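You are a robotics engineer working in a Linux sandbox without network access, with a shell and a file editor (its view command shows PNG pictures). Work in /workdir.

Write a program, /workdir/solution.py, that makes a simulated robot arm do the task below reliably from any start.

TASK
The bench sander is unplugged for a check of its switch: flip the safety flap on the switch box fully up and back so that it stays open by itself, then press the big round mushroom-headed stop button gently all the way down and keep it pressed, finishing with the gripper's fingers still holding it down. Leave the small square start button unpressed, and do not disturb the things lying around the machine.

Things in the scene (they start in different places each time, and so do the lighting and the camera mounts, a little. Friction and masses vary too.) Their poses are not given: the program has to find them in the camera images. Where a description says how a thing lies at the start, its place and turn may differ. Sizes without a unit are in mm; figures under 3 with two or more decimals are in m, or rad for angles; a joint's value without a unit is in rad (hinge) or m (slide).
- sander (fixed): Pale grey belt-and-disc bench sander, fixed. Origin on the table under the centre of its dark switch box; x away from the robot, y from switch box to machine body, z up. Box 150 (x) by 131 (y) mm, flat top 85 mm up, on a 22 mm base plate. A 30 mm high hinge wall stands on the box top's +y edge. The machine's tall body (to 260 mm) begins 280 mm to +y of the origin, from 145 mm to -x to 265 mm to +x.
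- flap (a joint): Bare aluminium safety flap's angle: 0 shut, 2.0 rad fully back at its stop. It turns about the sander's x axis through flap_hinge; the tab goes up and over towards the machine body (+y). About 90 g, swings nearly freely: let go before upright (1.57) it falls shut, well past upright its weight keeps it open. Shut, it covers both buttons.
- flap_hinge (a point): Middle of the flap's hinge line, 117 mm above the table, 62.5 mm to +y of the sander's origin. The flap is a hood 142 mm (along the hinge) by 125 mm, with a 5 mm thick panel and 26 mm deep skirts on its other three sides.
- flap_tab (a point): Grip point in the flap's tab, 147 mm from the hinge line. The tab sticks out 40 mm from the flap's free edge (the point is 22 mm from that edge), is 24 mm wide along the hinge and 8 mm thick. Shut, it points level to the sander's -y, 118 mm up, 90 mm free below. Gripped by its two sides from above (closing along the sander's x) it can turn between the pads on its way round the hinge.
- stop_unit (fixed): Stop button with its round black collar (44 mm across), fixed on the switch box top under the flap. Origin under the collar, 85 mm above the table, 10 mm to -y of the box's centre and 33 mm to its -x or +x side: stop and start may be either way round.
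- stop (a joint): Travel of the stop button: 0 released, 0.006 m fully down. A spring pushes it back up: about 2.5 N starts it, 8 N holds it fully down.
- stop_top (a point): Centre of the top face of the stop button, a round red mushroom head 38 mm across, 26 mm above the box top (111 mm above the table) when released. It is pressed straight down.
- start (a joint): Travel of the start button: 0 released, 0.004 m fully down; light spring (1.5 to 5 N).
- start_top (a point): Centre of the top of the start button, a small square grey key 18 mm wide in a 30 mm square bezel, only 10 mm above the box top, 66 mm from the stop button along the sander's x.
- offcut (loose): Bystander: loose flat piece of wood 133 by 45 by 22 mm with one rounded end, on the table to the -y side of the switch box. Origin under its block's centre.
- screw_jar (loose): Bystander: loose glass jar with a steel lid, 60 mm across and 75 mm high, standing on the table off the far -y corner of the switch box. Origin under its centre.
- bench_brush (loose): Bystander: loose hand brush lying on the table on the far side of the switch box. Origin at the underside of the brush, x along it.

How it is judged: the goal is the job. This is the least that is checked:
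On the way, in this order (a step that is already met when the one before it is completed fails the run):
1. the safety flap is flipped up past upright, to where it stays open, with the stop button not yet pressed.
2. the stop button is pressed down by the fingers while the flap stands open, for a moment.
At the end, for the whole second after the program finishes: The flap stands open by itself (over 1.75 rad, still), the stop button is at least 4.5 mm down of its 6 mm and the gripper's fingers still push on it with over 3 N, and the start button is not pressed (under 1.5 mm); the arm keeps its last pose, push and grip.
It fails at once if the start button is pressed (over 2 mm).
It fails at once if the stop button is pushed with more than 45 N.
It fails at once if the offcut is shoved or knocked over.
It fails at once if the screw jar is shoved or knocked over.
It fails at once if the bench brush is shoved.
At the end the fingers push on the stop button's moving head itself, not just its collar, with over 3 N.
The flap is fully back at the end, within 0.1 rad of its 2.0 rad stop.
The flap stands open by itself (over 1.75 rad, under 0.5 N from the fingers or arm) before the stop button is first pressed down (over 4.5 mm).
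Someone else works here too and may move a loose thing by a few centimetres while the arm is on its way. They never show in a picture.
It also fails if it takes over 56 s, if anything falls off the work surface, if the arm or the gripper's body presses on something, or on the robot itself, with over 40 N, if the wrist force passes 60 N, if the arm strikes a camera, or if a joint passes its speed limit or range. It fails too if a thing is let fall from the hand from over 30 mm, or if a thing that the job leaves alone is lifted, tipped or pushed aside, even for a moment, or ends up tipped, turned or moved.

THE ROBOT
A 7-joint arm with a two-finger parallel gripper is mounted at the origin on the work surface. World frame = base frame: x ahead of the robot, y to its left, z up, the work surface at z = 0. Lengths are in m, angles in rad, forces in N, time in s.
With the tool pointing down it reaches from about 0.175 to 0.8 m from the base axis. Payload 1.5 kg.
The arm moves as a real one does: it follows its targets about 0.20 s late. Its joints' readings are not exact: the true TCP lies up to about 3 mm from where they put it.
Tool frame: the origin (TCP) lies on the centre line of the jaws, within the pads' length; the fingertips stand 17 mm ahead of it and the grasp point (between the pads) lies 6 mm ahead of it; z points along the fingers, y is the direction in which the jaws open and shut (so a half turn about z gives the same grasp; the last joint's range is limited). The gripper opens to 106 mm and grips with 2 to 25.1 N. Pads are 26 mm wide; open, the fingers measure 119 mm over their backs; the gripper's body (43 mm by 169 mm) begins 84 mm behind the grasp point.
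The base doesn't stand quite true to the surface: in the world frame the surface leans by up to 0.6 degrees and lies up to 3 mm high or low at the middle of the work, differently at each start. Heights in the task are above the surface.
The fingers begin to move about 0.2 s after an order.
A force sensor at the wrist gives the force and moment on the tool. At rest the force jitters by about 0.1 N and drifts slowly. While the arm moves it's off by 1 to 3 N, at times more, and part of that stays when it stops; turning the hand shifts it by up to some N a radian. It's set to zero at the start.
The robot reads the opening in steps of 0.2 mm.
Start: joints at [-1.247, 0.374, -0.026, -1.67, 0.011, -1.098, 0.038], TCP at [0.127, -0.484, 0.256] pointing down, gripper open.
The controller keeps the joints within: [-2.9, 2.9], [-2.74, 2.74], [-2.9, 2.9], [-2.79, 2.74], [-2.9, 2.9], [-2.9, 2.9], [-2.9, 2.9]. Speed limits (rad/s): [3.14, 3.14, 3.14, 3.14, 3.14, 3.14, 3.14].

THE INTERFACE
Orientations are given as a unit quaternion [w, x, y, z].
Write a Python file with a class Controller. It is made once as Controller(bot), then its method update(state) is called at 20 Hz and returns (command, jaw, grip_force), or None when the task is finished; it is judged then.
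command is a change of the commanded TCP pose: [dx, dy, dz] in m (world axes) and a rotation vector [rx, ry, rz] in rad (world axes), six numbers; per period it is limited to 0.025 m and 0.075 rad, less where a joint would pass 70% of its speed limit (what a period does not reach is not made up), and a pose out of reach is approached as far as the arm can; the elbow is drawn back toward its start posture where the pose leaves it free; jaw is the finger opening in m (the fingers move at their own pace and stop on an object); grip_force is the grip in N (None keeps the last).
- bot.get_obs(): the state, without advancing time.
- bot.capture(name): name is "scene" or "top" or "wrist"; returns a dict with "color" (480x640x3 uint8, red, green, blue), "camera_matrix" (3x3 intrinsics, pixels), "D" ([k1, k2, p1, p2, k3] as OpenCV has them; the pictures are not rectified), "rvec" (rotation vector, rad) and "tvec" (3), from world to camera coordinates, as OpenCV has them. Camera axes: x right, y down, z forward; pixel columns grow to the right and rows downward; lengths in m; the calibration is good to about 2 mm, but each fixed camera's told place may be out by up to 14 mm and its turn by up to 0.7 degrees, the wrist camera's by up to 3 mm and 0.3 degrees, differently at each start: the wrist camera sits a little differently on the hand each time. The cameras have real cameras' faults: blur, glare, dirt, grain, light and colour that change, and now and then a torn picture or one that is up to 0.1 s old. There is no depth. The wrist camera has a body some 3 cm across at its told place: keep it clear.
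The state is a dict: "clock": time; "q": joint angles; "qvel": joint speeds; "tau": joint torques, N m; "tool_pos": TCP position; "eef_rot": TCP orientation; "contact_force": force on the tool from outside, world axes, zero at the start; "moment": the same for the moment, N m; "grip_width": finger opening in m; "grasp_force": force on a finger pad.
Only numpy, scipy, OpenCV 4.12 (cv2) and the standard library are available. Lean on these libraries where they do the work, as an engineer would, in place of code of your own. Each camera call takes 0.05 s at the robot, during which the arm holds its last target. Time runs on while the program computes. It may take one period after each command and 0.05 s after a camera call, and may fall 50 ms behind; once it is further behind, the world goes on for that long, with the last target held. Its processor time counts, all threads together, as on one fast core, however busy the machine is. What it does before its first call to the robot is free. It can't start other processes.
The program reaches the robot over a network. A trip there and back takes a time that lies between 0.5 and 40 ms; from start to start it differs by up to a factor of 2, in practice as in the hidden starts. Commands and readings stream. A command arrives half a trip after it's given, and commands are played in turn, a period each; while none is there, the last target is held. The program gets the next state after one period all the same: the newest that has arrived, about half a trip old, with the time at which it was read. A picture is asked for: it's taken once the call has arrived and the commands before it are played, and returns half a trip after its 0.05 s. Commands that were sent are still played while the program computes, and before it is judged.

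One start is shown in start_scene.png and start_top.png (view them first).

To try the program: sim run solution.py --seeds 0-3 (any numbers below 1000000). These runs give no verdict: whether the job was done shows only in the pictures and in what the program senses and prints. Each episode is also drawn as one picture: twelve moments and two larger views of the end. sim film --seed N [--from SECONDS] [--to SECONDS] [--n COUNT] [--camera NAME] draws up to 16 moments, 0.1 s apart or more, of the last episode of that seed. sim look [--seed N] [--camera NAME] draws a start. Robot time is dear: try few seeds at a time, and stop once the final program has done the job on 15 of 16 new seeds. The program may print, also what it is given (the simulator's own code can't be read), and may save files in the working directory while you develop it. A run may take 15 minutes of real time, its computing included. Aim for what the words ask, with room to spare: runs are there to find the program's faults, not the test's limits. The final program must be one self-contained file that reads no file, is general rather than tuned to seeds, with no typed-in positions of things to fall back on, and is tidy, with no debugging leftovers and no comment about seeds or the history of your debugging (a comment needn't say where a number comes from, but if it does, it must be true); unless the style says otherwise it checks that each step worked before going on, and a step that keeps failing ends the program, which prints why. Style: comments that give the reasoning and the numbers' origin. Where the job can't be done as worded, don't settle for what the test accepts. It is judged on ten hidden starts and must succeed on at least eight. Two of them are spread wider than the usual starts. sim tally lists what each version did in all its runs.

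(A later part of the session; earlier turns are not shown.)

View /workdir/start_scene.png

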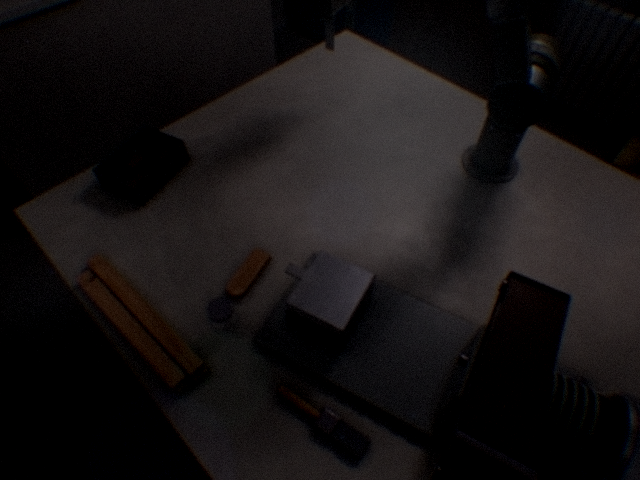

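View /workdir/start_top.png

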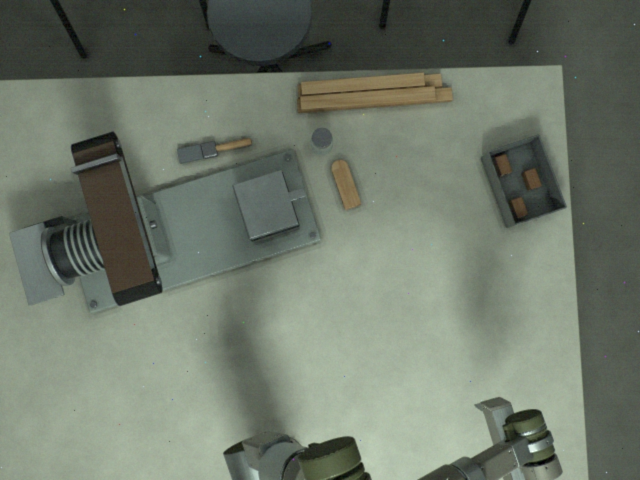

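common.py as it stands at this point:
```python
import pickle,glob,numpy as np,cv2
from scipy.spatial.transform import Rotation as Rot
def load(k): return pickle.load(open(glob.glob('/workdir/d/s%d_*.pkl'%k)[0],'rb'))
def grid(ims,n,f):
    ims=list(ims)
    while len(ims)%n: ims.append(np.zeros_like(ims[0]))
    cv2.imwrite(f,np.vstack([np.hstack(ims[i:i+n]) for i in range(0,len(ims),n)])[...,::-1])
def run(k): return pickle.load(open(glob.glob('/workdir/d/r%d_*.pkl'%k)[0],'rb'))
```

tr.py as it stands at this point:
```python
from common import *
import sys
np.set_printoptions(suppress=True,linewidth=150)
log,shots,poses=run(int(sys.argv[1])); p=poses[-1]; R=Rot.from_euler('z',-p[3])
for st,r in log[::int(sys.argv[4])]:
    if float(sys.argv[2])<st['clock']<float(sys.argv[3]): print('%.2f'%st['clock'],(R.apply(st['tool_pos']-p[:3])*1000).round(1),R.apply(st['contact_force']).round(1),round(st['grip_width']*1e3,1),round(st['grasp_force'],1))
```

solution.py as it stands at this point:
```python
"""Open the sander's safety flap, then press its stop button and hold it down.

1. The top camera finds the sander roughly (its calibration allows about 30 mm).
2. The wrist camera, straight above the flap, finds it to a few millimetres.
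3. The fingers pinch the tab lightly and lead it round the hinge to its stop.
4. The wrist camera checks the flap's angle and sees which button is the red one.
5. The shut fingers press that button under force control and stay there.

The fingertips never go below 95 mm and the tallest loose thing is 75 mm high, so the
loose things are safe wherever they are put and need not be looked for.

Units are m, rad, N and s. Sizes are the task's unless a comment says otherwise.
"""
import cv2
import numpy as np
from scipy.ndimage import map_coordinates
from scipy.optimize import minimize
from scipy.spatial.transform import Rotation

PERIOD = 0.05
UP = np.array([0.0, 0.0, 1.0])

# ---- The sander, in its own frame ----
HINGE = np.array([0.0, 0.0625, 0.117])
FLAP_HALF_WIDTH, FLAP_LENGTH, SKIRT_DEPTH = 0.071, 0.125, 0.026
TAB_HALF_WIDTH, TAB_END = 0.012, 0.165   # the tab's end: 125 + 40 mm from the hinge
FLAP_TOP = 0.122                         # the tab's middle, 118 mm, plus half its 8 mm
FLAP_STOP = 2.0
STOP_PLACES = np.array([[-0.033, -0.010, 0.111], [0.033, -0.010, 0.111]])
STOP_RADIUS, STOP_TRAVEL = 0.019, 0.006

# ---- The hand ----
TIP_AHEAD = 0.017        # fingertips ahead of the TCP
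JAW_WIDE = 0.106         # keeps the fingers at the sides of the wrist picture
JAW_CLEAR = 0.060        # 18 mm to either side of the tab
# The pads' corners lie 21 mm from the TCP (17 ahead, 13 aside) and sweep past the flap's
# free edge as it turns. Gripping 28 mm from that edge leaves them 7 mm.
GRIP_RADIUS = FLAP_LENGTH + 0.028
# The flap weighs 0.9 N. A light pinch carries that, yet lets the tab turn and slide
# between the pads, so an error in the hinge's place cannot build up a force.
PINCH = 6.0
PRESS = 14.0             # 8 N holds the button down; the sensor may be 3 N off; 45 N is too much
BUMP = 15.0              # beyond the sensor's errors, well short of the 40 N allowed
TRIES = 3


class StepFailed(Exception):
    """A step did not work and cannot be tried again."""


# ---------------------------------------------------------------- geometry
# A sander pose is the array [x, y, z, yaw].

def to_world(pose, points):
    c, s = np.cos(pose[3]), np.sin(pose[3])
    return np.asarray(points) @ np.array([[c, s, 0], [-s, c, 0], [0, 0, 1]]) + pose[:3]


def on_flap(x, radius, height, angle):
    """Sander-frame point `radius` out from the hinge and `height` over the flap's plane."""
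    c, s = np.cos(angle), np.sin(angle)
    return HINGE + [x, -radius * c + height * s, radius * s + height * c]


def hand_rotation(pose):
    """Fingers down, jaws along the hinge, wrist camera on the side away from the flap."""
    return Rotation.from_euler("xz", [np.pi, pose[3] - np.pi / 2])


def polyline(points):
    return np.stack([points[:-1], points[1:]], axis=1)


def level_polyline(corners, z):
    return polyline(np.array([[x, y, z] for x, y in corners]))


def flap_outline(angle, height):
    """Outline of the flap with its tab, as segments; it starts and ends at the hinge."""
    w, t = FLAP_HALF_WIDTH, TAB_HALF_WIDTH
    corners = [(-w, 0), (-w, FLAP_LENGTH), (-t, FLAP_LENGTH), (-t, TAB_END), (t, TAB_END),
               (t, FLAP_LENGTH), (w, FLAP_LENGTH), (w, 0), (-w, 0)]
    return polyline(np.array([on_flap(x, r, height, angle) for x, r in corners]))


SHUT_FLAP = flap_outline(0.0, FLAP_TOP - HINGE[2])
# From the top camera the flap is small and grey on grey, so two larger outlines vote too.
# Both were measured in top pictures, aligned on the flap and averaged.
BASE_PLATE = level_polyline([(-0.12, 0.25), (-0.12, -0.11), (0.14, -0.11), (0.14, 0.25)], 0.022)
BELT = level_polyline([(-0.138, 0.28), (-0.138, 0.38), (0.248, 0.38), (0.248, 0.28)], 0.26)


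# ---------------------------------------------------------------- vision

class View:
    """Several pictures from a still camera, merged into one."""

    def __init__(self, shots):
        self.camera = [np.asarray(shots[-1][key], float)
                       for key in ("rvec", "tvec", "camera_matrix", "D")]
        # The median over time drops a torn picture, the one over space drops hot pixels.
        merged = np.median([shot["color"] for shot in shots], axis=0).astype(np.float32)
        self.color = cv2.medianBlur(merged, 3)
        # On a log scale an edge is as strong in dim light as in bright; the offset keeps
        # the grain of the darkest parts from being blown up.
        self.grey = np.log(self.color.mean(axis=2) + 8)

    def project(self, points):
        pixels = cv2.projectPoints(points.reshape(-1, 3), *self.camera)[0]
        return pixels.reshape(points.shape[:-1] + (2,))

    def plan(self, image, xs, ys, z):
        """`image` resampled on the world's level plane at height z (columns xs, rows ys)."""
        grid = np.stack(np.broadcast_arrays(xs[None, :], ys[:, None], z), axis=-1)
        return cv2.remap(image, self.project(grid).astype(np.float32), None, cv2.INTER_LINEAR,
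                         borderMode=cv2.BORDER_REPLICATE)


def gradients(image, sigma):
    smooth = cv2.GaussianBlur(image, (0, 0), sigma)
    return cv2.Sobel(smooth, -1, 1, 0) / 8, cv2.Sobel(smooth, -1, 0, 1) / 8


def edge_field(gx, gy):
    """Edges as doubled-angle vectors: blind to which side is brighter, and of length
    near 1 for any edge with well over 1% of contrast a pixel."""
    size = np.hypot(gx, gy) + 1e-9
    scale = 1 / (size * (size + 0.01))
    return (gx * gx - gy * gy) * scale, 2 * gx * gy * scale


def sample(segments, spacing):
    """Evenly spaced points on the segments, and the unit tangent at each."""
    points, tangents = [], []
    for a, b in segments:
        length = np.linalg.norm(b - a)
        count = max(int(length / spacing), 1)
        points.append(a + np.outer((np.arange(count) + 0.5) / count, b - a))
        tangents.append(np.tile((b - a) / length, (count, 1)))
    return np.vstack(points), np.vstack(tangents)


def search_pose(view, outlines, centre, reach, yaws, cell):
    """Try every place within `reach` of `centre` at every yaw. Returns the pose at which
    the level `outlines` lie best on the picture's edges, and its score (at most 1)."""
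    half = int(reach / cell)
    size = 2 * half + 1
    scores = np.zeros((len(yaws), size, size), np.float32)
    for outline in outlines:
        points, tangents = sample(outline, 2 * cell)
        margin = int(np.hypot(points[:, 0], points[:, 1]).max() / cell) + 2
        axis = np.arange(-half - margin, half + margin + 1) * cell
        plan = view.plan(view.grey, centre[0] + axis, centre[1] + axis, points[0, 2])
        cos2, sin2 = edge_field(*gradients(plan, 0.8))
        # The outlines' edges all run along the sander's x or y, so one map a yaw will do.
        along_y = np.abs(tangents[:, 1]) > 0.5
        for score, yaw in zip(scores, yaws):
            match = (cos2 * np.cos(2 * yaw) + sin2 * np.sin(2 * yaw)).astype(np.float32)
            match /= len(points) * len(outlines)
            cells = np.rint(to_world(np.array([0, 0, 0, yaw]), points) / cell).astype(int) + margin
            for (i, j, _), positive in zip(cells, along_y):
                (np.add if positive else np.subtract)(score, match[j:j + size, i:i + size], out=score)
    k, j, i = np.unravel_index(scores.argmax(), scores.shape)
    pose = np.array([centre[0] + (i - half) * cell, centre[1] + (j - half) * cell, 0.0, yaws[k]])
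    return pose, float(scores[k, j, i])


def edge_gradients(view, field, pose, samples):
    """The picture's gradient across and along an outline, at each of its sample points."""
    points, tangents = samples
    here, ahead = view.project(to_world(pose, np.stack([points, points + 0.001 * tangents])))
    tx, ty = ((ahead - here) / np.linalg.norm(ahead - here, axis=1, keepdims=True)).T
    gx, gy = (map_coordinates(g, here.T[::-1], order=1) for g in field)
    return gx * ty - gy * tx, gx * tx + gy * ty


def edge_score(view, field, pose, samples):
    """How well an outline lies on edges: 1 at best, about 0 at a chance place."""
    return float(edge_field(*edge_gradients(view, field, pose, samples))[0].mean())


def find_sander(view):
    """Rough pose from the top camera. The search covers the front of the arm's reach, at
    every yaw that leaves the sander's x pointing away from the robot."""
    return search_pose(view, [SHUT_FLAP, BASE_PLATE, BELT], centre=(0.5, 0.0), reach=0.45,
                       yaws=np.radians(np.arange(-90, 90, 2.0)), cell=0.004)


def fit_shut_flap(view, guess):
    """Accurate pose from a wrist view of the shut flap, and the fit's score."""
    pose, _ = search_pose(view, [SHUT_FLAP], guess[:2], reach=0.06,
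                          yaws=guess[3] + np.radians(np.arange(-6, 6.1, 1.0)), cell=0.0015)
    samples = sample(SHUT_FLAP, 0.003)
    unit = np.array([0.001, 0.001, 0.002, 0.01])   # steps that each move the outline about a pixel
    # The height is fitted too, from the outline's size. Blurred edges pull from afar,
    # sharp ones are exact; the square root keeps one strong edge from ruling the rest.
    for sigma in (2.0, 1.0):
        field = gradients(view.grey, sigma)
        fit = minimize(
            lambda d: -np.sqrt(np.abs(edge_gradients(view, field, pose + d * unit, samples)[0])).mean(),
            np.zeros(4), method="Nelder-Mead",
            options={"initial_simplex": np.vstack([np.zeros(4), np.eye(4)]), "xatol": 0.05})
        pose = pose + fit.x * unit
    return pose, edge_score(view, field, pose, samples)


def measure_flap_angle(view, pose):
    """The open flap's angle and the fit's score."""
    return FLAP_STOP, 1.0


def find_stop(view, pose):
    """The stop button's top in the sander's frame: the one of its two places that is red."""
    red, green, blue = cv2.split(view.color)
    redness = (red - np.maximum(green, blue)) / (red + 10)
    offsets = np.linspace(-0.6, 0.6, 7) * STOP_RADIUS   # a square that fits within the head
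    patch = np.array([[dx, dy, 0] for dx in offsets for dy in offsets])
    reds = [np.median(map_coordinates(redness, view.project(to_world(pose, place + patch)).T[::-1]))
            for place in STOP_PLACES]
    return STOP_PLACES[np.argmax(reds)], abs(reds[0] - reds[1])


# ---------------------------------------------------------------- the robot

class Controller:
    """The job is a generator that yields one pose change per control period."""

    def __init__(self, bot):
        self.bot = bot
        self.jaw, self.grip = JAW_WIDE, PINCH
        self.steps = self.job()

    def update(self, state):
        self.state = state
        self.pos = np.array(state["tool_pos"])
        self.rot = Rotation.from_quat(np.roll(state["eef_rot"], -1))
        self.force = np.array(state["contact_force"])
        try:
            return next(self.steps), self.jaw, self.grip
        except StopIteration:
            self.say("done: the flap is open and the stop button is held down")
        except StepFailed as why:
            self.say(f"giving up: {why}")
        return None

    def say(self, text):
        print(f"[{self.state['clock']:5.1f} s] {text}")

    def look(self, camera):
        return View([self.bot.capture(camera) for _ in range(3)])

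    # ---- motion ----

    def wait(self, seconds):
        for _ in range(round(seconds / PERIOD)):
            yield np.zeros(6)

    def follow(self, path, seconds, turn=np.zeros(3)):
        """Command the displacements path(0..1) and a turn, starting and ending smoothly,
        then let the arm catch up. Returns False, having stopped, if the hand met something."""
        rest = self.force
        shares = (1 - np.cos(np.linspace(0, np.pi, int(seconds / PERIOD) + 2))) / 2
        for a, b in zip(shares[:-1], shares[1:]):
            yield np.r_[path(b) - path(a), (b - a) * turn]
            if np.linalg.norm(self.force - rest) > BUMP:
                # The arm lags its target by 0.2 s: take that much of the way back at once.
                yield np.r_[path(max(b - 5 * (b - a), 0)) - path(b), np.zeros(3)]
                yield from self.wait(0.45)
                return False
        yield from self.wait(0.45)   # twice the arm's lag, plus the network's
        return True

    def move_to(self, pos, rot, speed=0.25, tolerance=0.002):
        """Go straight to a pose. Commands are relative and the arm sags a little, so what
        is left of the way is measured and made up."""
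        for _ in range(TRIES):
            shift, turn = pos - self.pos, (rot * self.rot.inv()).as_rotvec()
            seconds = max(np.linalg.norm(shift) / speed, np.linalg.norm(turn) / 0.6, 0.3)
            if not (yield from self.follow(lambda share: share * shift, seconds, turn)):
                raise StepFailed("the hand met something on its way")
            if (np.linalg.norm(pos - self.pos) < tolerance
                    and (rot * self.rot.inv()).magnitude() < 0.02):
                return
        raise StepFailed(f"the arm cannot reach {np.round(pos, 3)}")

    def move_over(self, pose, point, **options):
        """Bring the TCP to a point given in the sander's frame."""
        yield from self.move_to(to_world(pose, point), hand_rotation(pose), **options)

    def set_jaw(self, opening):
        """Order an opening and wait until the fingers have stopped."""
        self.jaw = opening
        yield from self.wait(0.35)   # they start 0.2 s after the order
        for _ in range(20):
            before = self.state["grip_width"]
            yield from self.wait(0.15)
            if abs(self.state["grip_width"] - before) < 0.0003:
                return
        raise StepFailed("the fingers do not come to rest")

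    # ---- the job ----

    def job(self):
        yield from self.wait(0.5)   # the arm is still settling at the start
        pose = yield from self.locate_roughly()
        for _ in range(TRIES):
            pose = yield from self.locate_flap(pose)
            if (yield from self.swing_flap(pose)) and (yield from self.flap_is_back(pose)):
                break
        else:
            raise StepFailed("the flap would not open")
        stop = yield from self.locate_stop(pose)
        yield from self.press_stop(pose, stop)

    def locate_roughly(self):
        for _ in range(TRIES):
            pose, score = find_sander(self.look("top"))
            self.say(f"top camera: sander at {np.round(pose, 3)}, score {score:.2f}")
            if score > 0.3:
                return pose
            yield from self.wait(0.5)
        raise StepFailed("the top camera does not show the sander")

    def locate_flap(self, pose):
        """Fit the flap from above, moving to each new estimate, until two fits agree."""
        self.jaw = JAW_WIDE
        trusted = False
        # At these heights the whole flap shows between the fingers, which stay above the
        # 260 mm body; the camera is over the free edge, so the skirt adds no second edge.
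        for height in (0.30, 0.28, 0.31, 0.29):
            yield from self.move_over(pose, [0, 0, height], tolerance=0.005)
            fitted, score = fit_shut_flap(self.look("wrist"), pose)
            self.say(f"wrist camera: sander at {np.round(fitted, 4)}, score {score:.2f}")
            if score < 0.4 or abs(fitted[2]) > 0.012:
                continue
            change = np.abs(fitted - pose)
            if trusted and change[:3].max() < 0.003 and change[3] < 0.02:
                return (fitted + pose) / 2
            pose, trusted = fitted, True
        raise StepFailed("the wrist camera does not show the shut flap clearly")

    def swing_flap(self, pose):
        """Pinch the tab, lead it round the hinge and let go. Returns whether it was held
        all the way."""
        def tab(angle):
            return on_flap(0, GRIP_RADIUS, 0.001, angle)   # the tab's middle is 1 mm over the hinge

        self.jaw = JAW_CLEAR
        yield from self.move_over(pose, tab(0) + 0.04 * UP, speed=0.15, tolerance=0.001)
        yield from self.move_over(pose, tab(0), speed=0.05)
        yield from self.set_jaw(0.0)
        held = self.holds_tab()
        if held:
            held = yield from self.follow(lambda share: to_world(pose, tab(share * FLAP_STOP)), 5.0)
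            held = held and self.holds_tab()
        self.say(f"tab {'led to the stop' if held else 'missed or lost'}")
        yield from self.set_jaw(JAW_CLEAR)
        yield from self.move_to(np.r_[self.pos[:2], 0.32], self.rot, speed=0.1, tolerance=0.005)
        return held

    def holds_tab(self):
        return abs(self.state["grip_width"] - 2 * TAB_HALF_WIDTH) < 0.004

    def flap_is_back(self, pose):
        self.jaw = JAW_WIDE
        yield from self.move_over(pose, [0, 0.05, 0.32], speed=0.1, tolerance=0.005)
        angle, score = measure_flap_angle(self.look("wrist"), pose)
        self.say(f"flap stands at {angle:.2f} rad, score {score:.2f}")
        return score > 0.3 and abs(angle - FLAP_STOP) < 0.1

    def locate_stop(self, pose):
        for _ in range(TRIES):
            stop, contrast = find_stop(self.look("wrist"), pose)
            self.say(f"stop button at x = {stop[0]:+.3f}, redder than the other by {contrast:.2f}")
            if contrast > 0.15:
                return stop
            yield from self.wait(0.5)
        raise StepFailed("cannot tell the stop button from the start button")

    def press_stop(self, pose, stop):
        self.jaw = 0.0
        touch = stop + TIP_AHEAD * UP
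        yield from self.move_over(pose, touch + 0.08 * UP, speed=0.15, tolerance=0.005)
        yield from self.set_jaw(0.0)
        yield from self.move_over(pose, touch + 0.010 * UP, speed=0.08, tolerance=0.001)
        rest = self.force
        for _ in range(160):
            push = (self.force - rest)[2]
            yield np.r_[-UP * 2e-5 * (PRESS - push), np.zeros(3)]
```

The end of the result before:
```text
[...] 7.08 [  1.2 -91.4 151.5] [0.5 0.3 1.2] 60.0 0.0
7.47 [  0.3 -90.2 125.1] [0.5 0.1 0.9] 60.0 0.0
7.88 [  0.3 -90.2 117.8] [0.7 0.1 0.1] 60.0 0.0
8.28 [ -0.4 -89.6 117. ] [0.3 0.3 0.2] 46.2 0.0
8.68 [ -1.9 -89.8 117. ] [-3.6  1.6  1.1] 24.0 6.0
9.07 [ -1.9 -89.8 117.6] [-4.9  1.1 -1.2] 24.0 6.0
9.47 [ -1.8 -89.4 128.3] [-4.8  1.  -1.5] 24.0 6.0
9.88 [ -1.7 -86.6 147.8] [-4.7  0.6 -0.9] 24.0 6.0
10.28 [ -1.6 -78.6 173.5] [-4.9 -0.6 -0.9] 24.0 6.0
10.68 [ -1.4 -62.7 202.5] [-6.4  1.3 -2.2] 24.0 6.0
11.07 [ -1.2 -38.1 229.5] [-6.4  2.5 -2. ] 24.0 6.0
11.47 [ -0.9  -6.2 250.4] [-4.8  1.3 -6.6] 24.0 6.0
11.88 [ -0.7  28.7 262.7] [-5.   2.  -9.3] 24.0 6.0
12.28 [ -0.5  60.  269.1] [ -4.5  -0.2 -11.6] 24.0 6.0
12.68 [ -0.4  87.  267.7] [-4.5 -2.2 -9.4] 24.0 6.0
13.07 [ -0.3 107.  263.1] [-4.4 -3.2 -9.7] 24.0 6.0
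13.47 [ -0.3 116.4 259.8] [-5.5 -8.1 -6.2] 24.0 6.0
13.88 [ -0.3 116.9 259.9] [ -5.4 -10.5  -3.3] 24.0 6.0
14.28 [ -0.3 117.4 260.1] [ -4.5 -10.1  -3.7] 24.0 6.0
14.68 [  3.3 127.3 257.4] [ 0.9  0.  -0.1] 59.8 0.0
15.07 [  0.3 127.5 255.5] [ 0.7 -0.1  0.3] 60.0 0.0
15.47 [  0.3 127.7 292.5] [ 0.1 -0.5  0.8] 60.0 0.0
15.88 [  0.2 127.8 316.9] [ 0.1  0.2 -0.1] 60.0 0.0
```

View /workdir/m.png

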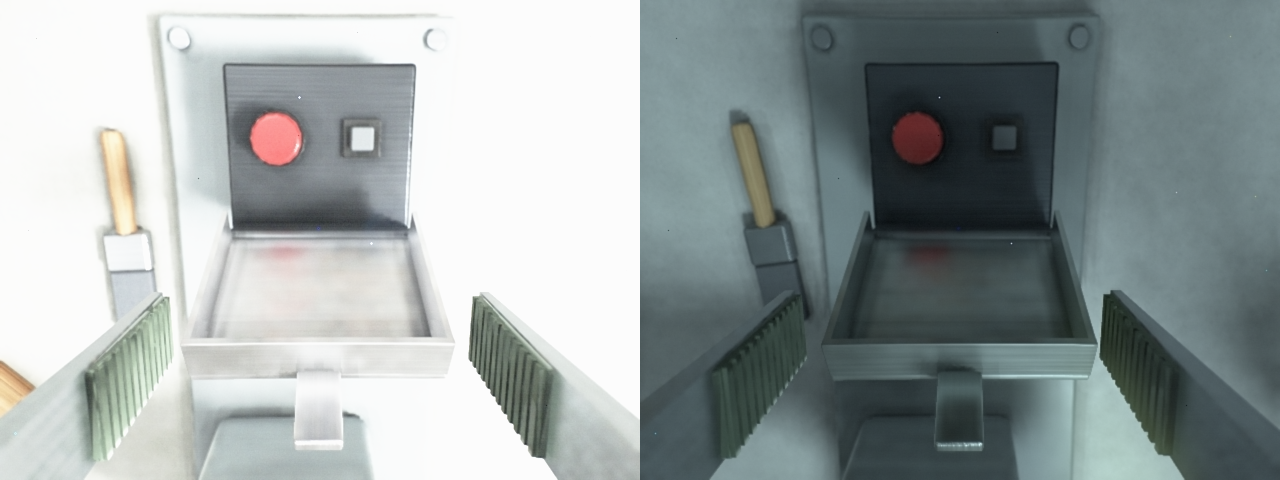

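```bash
cd /workdir; python3 - <<'E'
s=open('solution.py').read()
def rep(a,b):
    global s
    assert s.count(a)==1,a
    s=s.replace(a,b)
def between(a,b,new):
    global s
    i=s.index(a); j=s.index(b,i) if b else len(s); s=s[:i]+new+s[j:]
between("# The flap weighs 0.9 N.","TRIES = 3",'''PINCH = 4.0              # ample for a flap of 0.9 N, light enough for the tab to turn in the pads
# The tab rolls in the pads and was seen to run about 0.05 rad ahead of the hand, so the
# hand stops that much short. The flap's own weight closes any gap that is left.
SWING = FLAP_STOP - 0.05
PRESS = 14.0             # 8 N holds the button down; the sensor may be 3 N off; 45 N is too much
# Force control, in m a period for each N. Pressing down, the arm proved about 5 N/mm stiff,
# and it lags 5 periods: 0.025 mm/N * 5 N/mm * 5 = 0.6, safely under the 1.5 where it would ring.
GIVE = 2.5e-5
FORCE_NOISE = 1.5        # about the sensor's error while the arm moves slowly
BUMP = 18.0              # far beyond the sensor's errors, well short of the 40 N allowed
''')
between("def flap_outline","# From the top camera",'''def flap_outline(angle):
    """Outline of the flap's outer face with its tab, as segments."""
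    w, t = FLAP_HALF_WIDTH, TAB_HALF_WIDTH
    corners = [(-w, 0), (-w, FLAP_LENGTH), (-t, FLAP_LENGTH), (-t, TAB_END), (t, TAB_END),
               (t, FLAP_LENGTH), (w, FLAP_LENGTH), (w, 0), (-w, 0)]
    return polyline(np.array([on_flap(x, r, FLAP_FACE, angle) for x, r in corners]))


def open_flap_outline(angle):
    """What shows of the open flap from above: its free edge with the tab, and the skirts' rim."""
    w = FLAP_HALF_WIDTH
    rim = [on_flap(x, r, -SKIRT_DEPTH, angle)
           for x, r in [(-w, 0), (-w, FLAP_LENGTH), (w, FLAP_LENGTH), (w, 0)]]
    return np.vstack([flap_outline(angle)[1:6], polyline(np.array(rim))])


SHUT_FLAP = flap_outline(0.0)
''')
rep("FLAP_TOP = 0.122                         # the tab's middle, 118 mm, plus half its 8 mm",
    "TAB_MIDDLE, FLAP_FACE = 0.001, 0.005     # over the hinge: the 8 mm tab is centred 118 mm up")
between("def measure_flap_angle","def find_stop",'''def measure_flap_angle(view, pose):
    """The open flap's angle, from upright to a little past its stop, and the fit's score."""
    field = gradients(view.grey, 2.0)   # blurred: the sander's pose may be a pixel or two out
    angles = np.arange(np.pi / 2, FLAP_STOP + 0.2, 0.01)
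    scores = [edge_score(view, field, pose, sample(open_flap_outline(a), 0.003)) for a in angles]
    return angles[np.argmax(scores)], max(scores)


''')
rep('''    """The stop button's top in the sander's frame: the one of its two places that is red."""''',
'''    """The redder of the stop button's two possible places, and by how much it is redder."""''')
between("    def follow(","    def move_over",'''    def glide(self, shift, turn, seconds):
        """Shift and turn the hand smoothly through free space, and let the arm catch up."""
        rest = self.force
        for share in np.diff(ease(seconds)):
            yield share * np.r_[shift, turn]
            if np.linalg.norm(self.force - rest) > BUMP:
                for _ in range(5):   # the target is 5 periods ahead of the arm: take that back
                    yield -share * np.r_[shift, turn]
                raise StepFailed("the hand met something on its way")
        yield from self.wait(0.45)   # twice the arm's lag, plus the network's

    def move_to(self, pos, rot, speed=0.2, tolerance=0.002):
        """Go straight to a pose. Commands are relative and the arm sags a little, so what
        is left of the way is measured and made up."""
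        for _ in range(2 * TRIES):
            shift, turn = pos - self.pos, (rot * self.rot.inv()).as_rotvec()
            seconds = max(np.linalg.norm(shift) / speed, np.linalg.norm(turn) / 0.6, 0.3)
            yield from self.glide(shift, turn, seconds)
            if (np.linalg.norm(pos - self.pos) < tolerance
                    and (rot * self.rot.inv()).magnitude() < 0.02):
                return
        raise StepFailed(f"the arm cannot reach {np.round(pos, 3)}")

''')
rep('''class Controller:''','''def ease(seconds):
    """Shares of a move, 0 to 1, one a period, that start and end at rest."""
    return (1 - np.cos(np.linspace(0, np.pi, int(seconds / PERIOD) + 2))) / 2


class Controller:''')
between("    def job(","    def locate_roughly",'''    def job(self):
        yield from self.wait(0.5)   # the arm is still settling at the start
        pose = yield from self.locate_roughly()
        for _ in range(TRIES):
            pose = yield from self.locate_flap(pose)
            yield from self.swing_flap(pose)
            stop = yield from self.inspect_box(pose)
            if stop is not None:
                break
        else:
            raise StepFailed("the flap still hides the stop button")
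        for _ in range(TRIES):
            if (yield from self.press_stop(pose, stop)):
                return
        yield from self.move_over(pose, stop + 0.08 * UP, speed=0.05)
        raise StepFailed("the stop button does not go all the way down")

''')
between("    def swing_flap(",None,'''    def swing_flap(self, pose):
        """Pinch the tab, lead it round the hinge, let go and lift the hand clear."""
        tab = on_flap(0, GRIP_RADIUS, TAB_MIDDLE, 0.0)
        self.jaw = JAW_CLEAR
        yield from self.move_over(pose, tab + 0.04 * UP, speed=0.15)
        yield from self.move_over(pose, tab, speed=0.05)
        rest = self.force
        yield from self.set_jaw(0.0)
        # Five seconds for the arc; before and after it the hand only gives way to the hinge.
        angles = np.pad(SWING * ease(5.0), (10, 20), mode="edge")
        path = to_world(pose, [on_flap(0, GRIP_RADIUS, TAB_MIDDLE, angle) for angle in angles])
        for step in np.diff(path, axis=0):
            if abs(self.state["grip_width"] - 2 * TAB_HALF_WIDTH) > 0.004:
                self.say("the tab is not between the fingers")
                yield from self.wait(0.45)
                break
            # The hinge is known only to some mm, and the pads hold too well to make that up
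            # by slipping, so the hand yields to whatever force stands out of the noise.
            force = self.force - rest
            size = np.linalg.norm(force)
            if size > BUMP:
                raise StepFailed("the flap is jammed")   # keep hold, so that it cannot slam
            give = GIVE * force * max(1 - FORCE_NOISE / (size + 1e-9), 0)
            yield np.r_[step + give, np.zeros(3)]
        yield from self.set_jaw(JAW_CLEAR)
        yield from self.move_to(np.r_[self.pos[:2], pose[2] + CLEAR_HEIGHT], self.rot,
                                speed=0.1, tolerance=0.005)

    def inspect_box(self, pose):
        """Check that the flap lies back by itself. Returns the stop button's place, or None
        if no button shows, which means that the flap is shut."""
        self.jaw = JAW_WIDE
        # From these places the picture takes in both the buttons and the open flap's tab.
        for y in (0.05, 0.07, 0.06):
            yield from self.move_over(pose, [0, y, CLEAR_HEIGHT], speed=0.1, tolerance=0.005)
            view = self.look("wrist")
            stop, contrast = find_stop(view, pose)
            angle, score = measure_flap_angle(view, pose)
            self.say(f"flap at {angle:.2f} rad, score {score:.2f}; "
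                     f"stop button at x = {stop[0]:+.3f}, contrast {contrast:.2f}")
            if contrast > MIN_CONTRAST and score > MIN_SCORE and abs(angle - FLAP_STOP) < 0.08:
                return stop
        if contrast > MIN_CONTRAST:
            raise StepFailed("the flap is open, but cannot be seen to lie fully back")
        return None

    def press_stop(self, pose, stop):
        """Push the button with the shut fingertips. Returns whether it is held fully down."""
        touch = stop + TIP_AHEAD * UP
        self.jaw = 0.0
        yield from self.move_over(pose, touch + 0.08 * UP, speed=0.12, tolerance=0.005)
        yield from self.set_jaw(0.0)
        yield from self.move_over(pose, touch + 0.012 * UP, speed=0.06)
        rest = self.force
        floor = to_world(pose, touch)[2] - STOP_TRAVEL - 0.008   # deeper than any error explains
        heights, pushes = [], []
        # One law serves throughout: 7 mm/s in free air, ever slower as the force builds.
        for _ in range(round(10 / PERIOD)):
            heights.append(self.pos[2])
            pushes.append((self.force - rest)[2])
            if heights[-1] < floor:
                break
            # Half a second near the full force without sinking: the button has bottomed.
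            if min(pushes[-10:]) > PRESS - 1.5 and np.ptp(heights[-10:]) < 0.0002:
                # It starts at about 2.5 N. A fixed part, such as the collar, gives no travel.
                travel = heights[np.argmax(np.array(pushes) > 2.0)] - heights[-1]
                self.say(f"pressing with {pushes[-1]:.1f} N after {1000 * travel:.1f} mm of travel")
                return travel > 0.75 * STOP_TRAVEL
            yield np.r_[GIVE * (pushes[-1] - PRESS) * UP, np.zeros(3)]
        self.say("the fingers found no firm end to the button's travel")
        yield from self.wait(0.45)
        return False
''')
rep("TRIES = 3\n",'''CLEAR_HEIGHT = 0.32      # TCP height at which the fingertips pass 20 mm over the upright tab
TRIES = 3

# ---- Vision: each bound is about half of what a true match gives ----
MIN_SCORE = 0.3          # an outline's match with the picture's edges
MIN_CONTRAST = 0.15      # redness of the stop button over the start button
''')
rep("if score > 0.3:","if score > MIN_SCORE:")
rep("score < 0.4 or","score < MIN_SCORE or")
open('solution.py','w').write(s)
E
cat > t2.py <<'E'
from common import *
import solution as S,sys
ims=[]
for k in map(int,sys.argv[1:]):
    log,shots,poses=run(k); p=poses[-1]; v=S.View([s[2] for s in shots[-3:]]); f=S.gradients(v.grey,2.)
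    print(k,S.measure_flap_angle(v,p),[round(S.edge_score(v,f,p,S.sample(S.open_flap_outline(a),.003)),2) for a in np.arange(1.6,2.2,.05)])
    im=v.color.astype(np.uint8)
    for u in v.project(S.to_world(p,S.sample(S.open_flap_outline(2.),.003)[0])): im[int(u[1]+.5)%480,int(u[0]+.5)]=(255,0,0)
    ims.append(cv2.resize(im[:,140:500],None,fx=2 if len(sys.argv)<4 else 1,fy=2 if len(sys.argv)<4 else 1))
grid(ims,min(len(ims),6),'m.png')
E
python3 t2.py 0 1
```

View /workdir/m.png

```text
0 (np.float64(1.990796326794897), 0.41917964053123175) [-0.12, -0.03, -0.04, 0.03, -0.01, -0.02, 0.08, 0.18, 0.37, 0.2, 0.21, 0.22, 0.28]
1 (np.float64(1.990796326794897), 0.7676073120239538) [-0.1, 0.01, 0.0, 0.18, 0.1, 0.25, 0.25, 0.5, 0.76, 0.37, 0.32, 0.28, 0.38]
```

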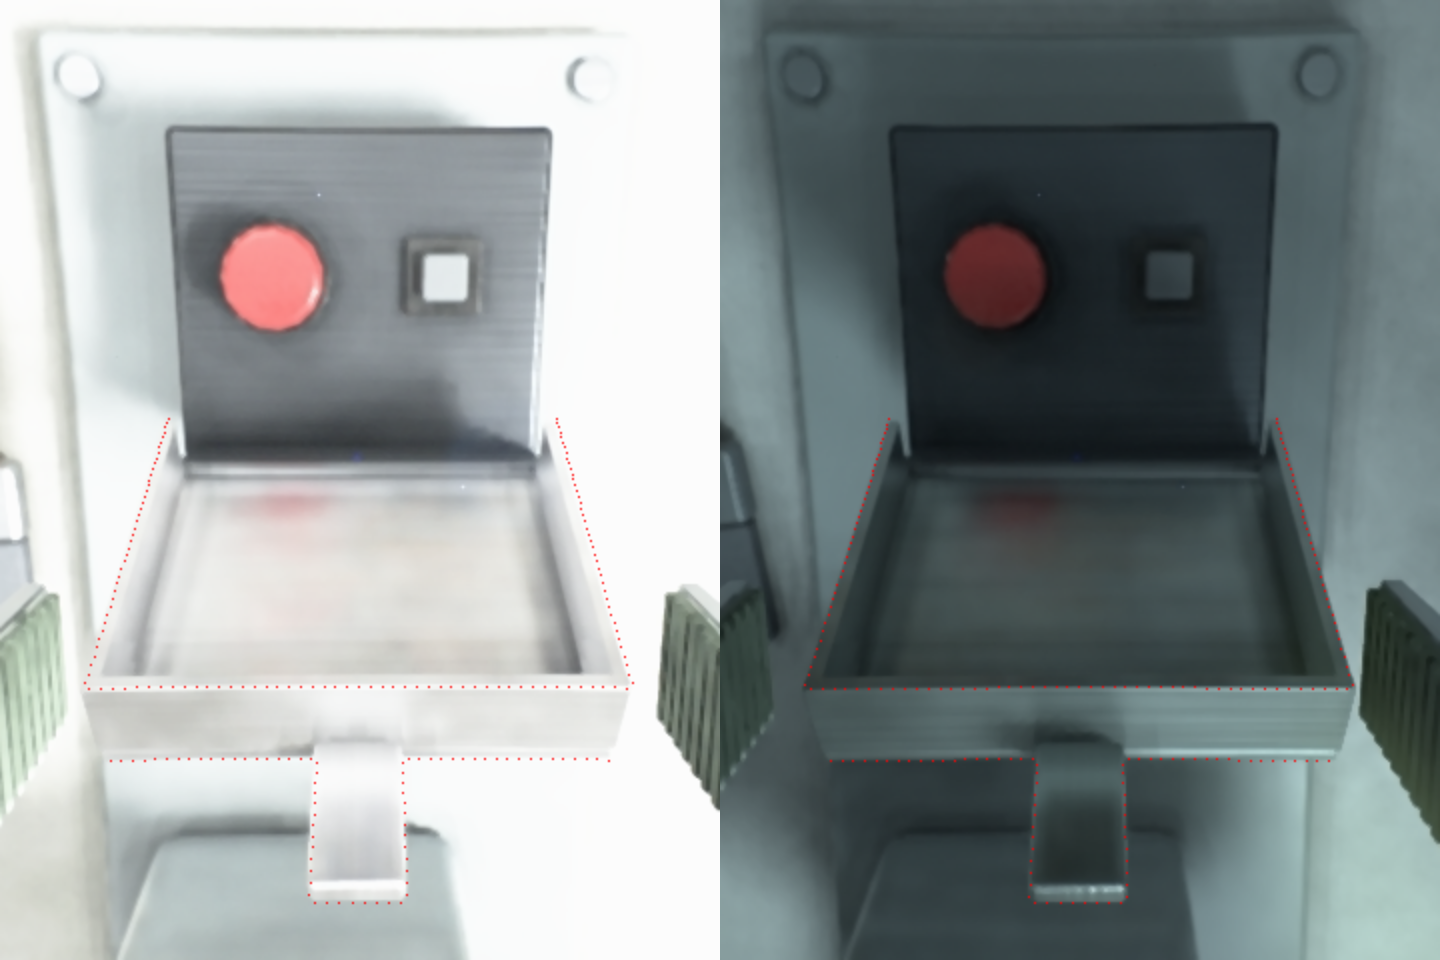

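```bash
cd /workdir; python3 - <<'E'
s=open('solution.py').read()
def rep(a,b):
    global s
    assert s.count(a)==1,a
    s=s.replace(a,b)
rep('''def edge_field(gx, gy):''','def edge_field(gx, gy, faint):')
rep('''any edge with well over 1% of contrast a pixel."""''','''any edge whose gradient is well over `faint`."""''')
rep("(size + 0.01)","(size + faint)")
rep("edge_field(*gradients(plan, 0.8))","edge_field(*gradients(plan, 0.8), faint=0.01)")
rep("    return float(edge_field(*edge_gradients(view, field, pose, samples))[0].mean())",
"""    # Overexposed aluminium on a white table leaves very faint edges, and they must count.
    match, _ = edge_field(*edge_gradients(view, field, pose, samples), faint=0.003)
    return float(match.mean())""")
rep("FLAP_STOP + 0.2,","FLAP_STOP + 0.05,")
open('solution.py','w').write(s)
E
python3 t2.py 0 1; cat solution.py wrap.txt > dbg.py; sim run dbg.py --seeds 0-3; python3 tr.py 2 8.5 18 6;  python3 tr.py 3 8.5 30 6
```

```text
0 (np.float64(1.990796326794897), 0.6237493160969843) [-0.18, -0.03, -0.03, 0.05, 0.01, 0.0, 0.16, 0.31, 0.56, 0.35, 0.34, 0.35, 0.42]
1 (np.float64(1.990796326794897), 0.8429936133193933) [-0.12, 0.03, 0.03, 0.24, 0.14, 0.35, 0.32, 0.6, 0.84, 0.45, 0.37, 0.33, 0.42]
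seed 0: ran (29.03 s, 0.53 s of it while the program computed)
  peaks (forces smoothed over 0.04 s; joint_speed as a share of its limit): {'wrist_N': 14.57, 'joint_speed': 0.4}
  printed:
    [  0.5 s] top camera: sander at [ 0.54  -0.084  0.    -0.698], score 0.61
    [  5.3 s] wrist camera: sander at [ 0.5355 -0.0896  0.0054 -0.6724], score 0.89
    [  6.2 s] wrist camera: sander at [ 0.5352 -0.0897  0.0056 -0.6703], score 0.89
    [ 19.4 s] flap at 1.99 rad, score 0.63; stop button at x = +0.033, contrast 0.43
    [ 27.7 s] pressing with 13.7 N after 5.9 mm of travel
    [ 27.7 s] done: the flap is open and the stop button is held down
    log r2_116542
seed 1: ran (28.12 s, 0.56 s of it while the program computed)
  peaks (forces smoothed over 0.04 s; joint_speed as a share of its limit): {'wrist_N': 14.83, 'joint_speed': 0.21}
  printed:
    [  0.5 s] top camera: sander at [ 0.516 -0.04   0.     0.524], score 0.67
    [  4.6 s] wrist camera: sander at [ 0.5268 -0.0595  0.0013  0.5254], score 0.89
    [  5.5 s] wrist camera: sander at [ 0.5268 -0.06    0.0015  0.5241], score 0.92
    [ 18.8 s] flap at 1.99 rad, score 0.86; stop button at x = +0.033, contrast 0.74
    [ 26.8 s] pressing with 13.7 N after 5.4 mm of travel
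    [ 26.8 s] done: the flap is open and the stop button is held down
    log r4_85012
seed 2: ran (27.55 s, 0.48 s of it while the program computed)
  peaks (forces smoothed over 0.04 s; joint_speed as a share of its limit): {'wrist_N': 14.69, 'joint_speed': 0.43}
  printed:
    [  0.5 s] top camera: sander at [ 0.5   -0.124  0.    -0.768], score 0.63
    [  4.2 s] wrist camera: sander at [ 4.835e-01 -1.257e-01  1.000e-04 -7.592e-01], score 0.88
    [  5.1 s] wrist camera: sander at [ 4.832e-01 -1.257e-01 -1.000e-04 -7.565e-01], score 0.89
    [ 18.3 s] flap at 1.99 rad, score 0.86; stop button at x = +0.033, contrast 0.50
    [ 26.2 s] pressing with 14.1 N after 6.1 mm of travel
    [ 26.2 s] done: the flap is open and the stop button is held down
    log r5_129798
seed 3: ran (27.55 s, 0.43 s of it while the program computed)
  peaks (forces smoothed over 0.04 s; joint_speed as a share of its limit): {'wrist_N': 14.8, 'joint_speed': 0.26}
  printed:
    [  0.5 s] top camera: sander at [ 0.552 -0.228  0.     0.   ], score 0.60
    [  4.0 s] wrist camera: sander at [ 0.5467 -0.2228 -0.002  -0.0016], score 0.93
    [  4.9 s] wrist camera: sander at [ 0.5466 -0.2229 -0.0019 -0.0019], score 0.92
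    [ 18.1 s] flap at 2.01 rad, score 0.81; stop button at x = +0.033, contrast 0.64
    [ 26.2 s] pressing with 13.5 N after 6.0 mm of travel
    [ 26.2 s] done: the flap is open and the stop button is held down
    log r3_120504
seed 0 drawn, picture: /workdir/pics/film_26_0.png
seed 1 drawn, picture: /workdir/pics/film_26_1.png
seed 2 drawn, picture: /workdir/pics/film_26_2.png
seed 3 drawn, picture: /workdir/pics/film_26_3.png
4 run
8.78 [ -0.3 -90.9 119.7] [ 1.7  0.7 -0.3] 60.0 0.0
9.08 [ -0.1 -90.9 117.9] [ 0.9 -0.3 -0. ] 60.0 0.0
9.38 [ -0.3 -91.  117.6] [ 1.1  0.2 -0. ] 55.1 0.0
9.68 [  0.  -91.  117.5] [ 1.9 -0.2 -0.4] 24.0 4.0
9.98 [  0.  -91.  117.5] [ 2.5 -0.2 -0.3] 24.0 4.0
10.28 [  0.  -91.  117.5] [ 3.  -0.1 -0.5] 24.0 4.0
10.58 [  0.  -91.  117.8] [ 3.2 -0.3 -0.7] 24.0 4.0
10.88 [  0.  -90.9 122.4] [ 3.4 -0.2 -0.7] 24.0 4.0
11.18 [  0.1 -90.3 132.1] [ 2.7 -0.5 -1.8] 24.0 4.0
11.48 [  0.1 -88.3 146.1] [ 3.1 -0.8 -2. ] 24.0 4.0
11.78 [  0.2 -83.9 163.7] [ 3.6 -1.1 -0.8] 24.0 4.0
12.08 [  0.4 -75.8 183.9] [ 2.6 -1.1 -0.7] 24.0 4.0
12.38 [  0.5 -63.2 205. ] [ 1.2 -2.3 -0. ] 24.0 4.0
12.68 [  0.7 -45.5 225.2] [ 1.7 -3.3  1. ] 24.0 4.0
12.98 [  1.  -23.5 242.6] [ 2.7 -2.1  1.2] 24.0 4.0
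13.28 [  1.1   0.7 256. ] [ 3.5 -0.1 -2.9] 24.0 4.0
13.58 [  1.4  25.  264.3] [ 4.1 -0.1 -2.2] 24.0 4.0
13.88 [  1.6  49.2 268.2] [ 3.8 -1.4 -2. ] 24.0 4.0
14.18 [  1.7  71.2 268.2] [ 3.8 -0.4 -1.1] 24.0 4.0
14.48 [  1.9  89.6 265.7] [ 4.1 -0.5 -1.3] 24.0 4.0
14.78 [  2.  103.8 262.2] [ 4.3 -0.7 -1.2] 24.0 4.0
15.08 [  2.1 113.2 259. ] [ 3.3 -0.9 -1.7] 24.0 4.0
15.38 [  2.1 117.8 257.2] [ 3.6 -1.4 -2. ] 24.0 4.0
15.68 [  2.1 118.7 256.8] [ 3.1 -0.7 -1.8] 24.0 4.0
15.98 [  2.2 119.1 256.6] [ 1.9 -0.6 -1.4] 24.0 4.0
16.28 [  2.2 119.3 256.6] [ 1.2 -0.7 -1.3] 24.0 4.0
16.58 [  2.7 119.7 256.9] [ 1.1  0.  -0.2] 28.8 0.0
16.88 [  3.  119.3 257. ] [ 1.3  0.2 -0.2] 59.8 0.0
17.18 [  3.1 119.  256.9] [ 1.  -0.  -0.2] 60.0 0.0
17.48 [  2.8 117.8 267.6] [ 1.5  1.1 -1.7] 60.0 0.0
17.78 [  3.4 118.6 306.8] [ 0.8 -0.3  0.2] 60.0 0.0
8.70 [ -0.4 -90.8 117.4] [-0.  -0.3  0.2] 24.0 4.0
9.00 [ -0.4 -90.8 117.4] [ 0.3 -0.4  0.6] 24.0 4.0
9.30 [ -0.4 -90.8 117.4] [-0.1 -0.3  0.4] 24.0 4.0
9.60 [ -0.5 -90.8 120.6] [ 0.  -0.9 -0.8] 24.0 4.0
9.90 [ -0.6 -90.2 130.1] [ 0.1 -0.8 -0.7] 24.0 4.0
10.20 [ -0.7 -88.5 143.5] [-0.5 -0.  -1. ] 24.0 4.0
10.50 [ -0.9 -84.4 160.7] [-2.  -0.3 -0.4] 24.0 4.0
10.80 [ -1.1 -77.  180.6] [-2.3 -0.2 -1.1] 24.0 4.0
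11.10 [ -1.2 -65.2 201.7] [-2.4 -0.8 -1. ] 24.0 4.0
11.40 [ -1.3 -48.5 222.3] [-4.3 -0.6 -1.8] 24.0 4.0
11.70 [ -1.3 -27.5 240.4] [-5.5 -0.7 -0.2] 24.2 4.0
12.00 [ -1.3  -3.1 254.7] [-4.5 -0.  -1.2] 24.2 4.0
12.30 [ -1.2  21.8 263.7] [-5.  -0.6  0.5] 24.2 4.0
12.60 [ -1.1  46.7 268.2] [-2.  -0.8 -0.9] 24.0 4.0
12.90 [ -1.   69.  268.8] [ 1.1 -0.3 -2.4] 24.0 4.0
13.20 [ -0.9  87.8 266.7] [ 2.2 -0.8 -3. ] 24.0 4.0
13.50 [ -0.8 102.4 263.4] [ 5.1 -0.4 -3.2] 24.2 4.0
13.80 [ -0.7 112.3 260.1] [ 4.3 -1.8 -2.2] 24.2 4.0
14.10 [ -0.6 117.1 258.4] [ 4.2 -1.5 -3.6] 24.2 4.0
14.40 [ -0.6 119.3 257.3] [ 3.7 -0.5  0.2] 24.2 4.0
14.70 [ -0.5 120.1 256.9] [2.1 1.9 4.5] 24.2 4.0
15.00 [ -0.5 120.  257. ] [1.5 2.1 4.4] 24.2 4.0
15.30 [ -0.5 119.7 257.1] [0.9 2.1 4.9] 24.2 4.0
15.60 [ -1.9 117.9 255.6] [-0.1 -0.1 -0.9] 59.4 0.0
15.90 [ -0.4 119.  256.5] [-0.1 -0.2 -0.3] 60.0 0.0
16.20 [ -0.3 119.1 264.3] [ 0.1 -0.  -0.7] 60.0 0.0
16.50 [  0.6 119.6 302.1] [-0.7 -0.4 -0. ] 60.0 0.0
16.80 [  0.  119.4 319.2] [ 0.1 -0.1 -0.9] 60.0 0.0
17.10 [ -0.  119.2 320.4] [ 0.   0.  -0.3] 60.0 0.0
17.40 [  0.4 102.5 321.3] [ 0.3 -0.3 -1.5] 95.0 0.0
17.70 [ -0.1  61.9 320.3] [1.7 0.2 0.6] 106.0 0.0
18.00 [ -0.1  50.5 320.6] [ 0.3 -0.2 -0.1] 106.0 0.0
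18.45 [  0.2  50.1 320.4] [ 0.3 -0.  -0.1] 106.0 0.0
18.75 [  5.9  40.6 303.8] [-0.7  0.5 -1. ] 60.0 0.0
19.05 [ 17.5  18.1 261.2] [-0.   0.5 -0.1] 2.0 0.0
19.35 [ 28.   -3.  220.7] [-0.5 -1.3 -0.3] 0.5 0.0
19.65 [ 32.7 -10.  209.1] [ 0.4 -0.1  0.1] 0.5 0.0
19.95 [ 33.2 -10.5 208.4] [ 0.   0.  -0.1] 0.5 0.0
20.25 [ 33.3 -10.8 208.3] [ 0.  -0.  -0.2] 0.5 0.0
20.55 [ 33.4 -10.9 207.9] [ 0.1 -0.2  0.2] 0.5 0.0
20.85 [ 33.2 -10.5 195.1] [ 0.3 -0.7  0.4] 0.5 0.0
21.15 [ 32.7 -10.5 169.8] [-0.   0.1  0.2] 0.5 0.0
21.45 [ 32.6  -9.9 147.3] [-0.4  0.6 -0.1] 0.5 0.0
21.75 [ 32.7  -9.9 140.4] [-0.1  0.   0. ] 0.5 0.0
22.05 [ 32.6  -9.9 139.9] [ 0.2 -0.  -0.2] 0.5 0.0
22.35 [ 32.5 -10.  138.2] [-0.3  0.3  0.2] 0.5 0.0
22.65 [ 32.7  -9.6 136.1] [ 0.2 -0.4  0.4] 0.5 0.0
22.95 [ 32.6  -9.8 134. ] [ 0.3 -0.2  0.4] 0.5 0.0
23.25 [ 32.6  -9.9 131.8] [ 0.3  0.2 -0.2] 0.5 0.0
23.55 [ 32.6  -9.9 129.7] [ 0.5  0.  -0.2] 0.5 0.0
23.85 [ 32.6  -9.9 128.2] [-0.8  0.8  2.5] 0.5 1.4
24.15 [ 32.6  -9.9 126.2] [-1.3  0.8  4.2] 0.5 2.2
24.45 [ 32.7  -9.9 124.8] [-1.5  0.9  5.7] 0.5 2.9
24.75 [ 32.7  -9.9 123.8] [-1.7  1.1  6.6] 0.5 3.4
25.05 [ 32.7  -9.8 122.9] [-1.9  1.8  7.4] 0.5 3.8
25.35 [ 32.7  -9.9 122.6] [-2.7  2.1 10.1] 0.5 5.2
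25.65 [ 32.7  -9.9 122.6] [-3.3  2.6 12.2] 0.5 6.2
25.95 [ 32.8  -9.9 122.6] [-3.6  2.9 13.1] 0.5 6.7
26.25 [ 32.8  -9.9 122.6] [-3.7  3.  13.6] 0.5 6.9
```

```bash
cd /workdir; cat > survey.py <<'E'
from common import *
import subprocess, solution as S
c=dict(load(0)['top'][0]); c['rvec']=np.mean([load(k)['top'][0]['rvec'] for k in range(16)],0); c['tvec']=np.mean([load(k)['top'][0]['tvec'] for k in range(16)],0)
out=[]
for s in range(1000,1070):
    f=subprocess.run(['sim','look','--seed',str(s),'--camera','top'],capture_output=True,text=True).stdout.split()[-1]
    c['color']=cv2.imread(f)[...,::-1]; p,sc=S.find_sander(S.View([c])); e=S.to_world(p,[0,.12,0])
    out.append((s,p[0],p[1],np.degrees(p[3]),sc,np.hypot(*e[:2]),np.pi/2-p[3]+np.arctan2(e[1],e[0])))
o=np.array(out); np.set_printoptions(suppress=True,precision=3); print(o.min(0),o.max(0),sep='\n')
for j in (5,6): print(o[np.argsort(-o[:,j])[:3]])
print(o[np.argsort(o[:,4])[:3]]); print(o[np.argsort(-o[:,3])[:3]])
E
time python3 survey.py; python3 -c "
from common import *
for k in (2,3,4,5):
    q=np.array([s['q'] for s,_ in run(k)[0]]); print(q.min(0).round(2),q.max(0).round(2))"
```

```text
[1000.       0.424   -0.228  -30.       0.59     0.421    0.94 ]
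[1069.       0.684    0.128   46.       0.736    0.672    2.336]
[[1028.       0.672    0.008    6.       0.685    0.672    1.657]
 [1007.       0.684    0.024   14.       0.61     0.67     1.538]
 [1051.       0.64    -0.076   -2.       0.632    0.646    1.674]]
[[1011.       0.476    0.028  -30.       0.664    0.552    2.336]
 [1009.       0.436   -0.04   -28.       0.651    0.497    2.193]
 [1062.       0.56    -0.016  -22.       0.706    0.612    2.111]]
[[1030.       0.488   -0.164    8.       0.59     0.473    1.336]
 [1034.       0.572   -0.104   22.       0.603    0.527    1.201]
 [1017.       0.508    0.08    14.       0.604    0.518    1.716]]
[[1035.       0.492    0.028   46.       0.642    0.421    1.036]
 [1063.       0.552    0.004   32.       0.678    0.5      1.226]
 [1001.       0.508   -0.152   30.       0.664    0.451    0.94 ]]
[-1.25  0.22 -0.04 -1.81 -0.05 -1.4   0.04] [-0.01  0.64  0.1  -1.22  0.02 -0.78  2.32]
[-1.25  0.31 -0.03 -1.71 -0.07 -1.33  0.04] [-0.17  0.75  0.14 -1.33  0.01 -0.96  1.45]
[-1.25  0.16 -0.04 -1.89 -0.08 -1.27  0.04] [ 0.17  0.68  0.24 -1.55  0.01 -0.87  1.19]
[-1.25  0.23 -0.07 -1.93 -0.03 -1.33  0.04] [-0.06  0.58  0.06 -1.37  0.04 -0.71  2.32]

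real	2m28.737s
user	0m32.272s
sys	0m4.779s
```

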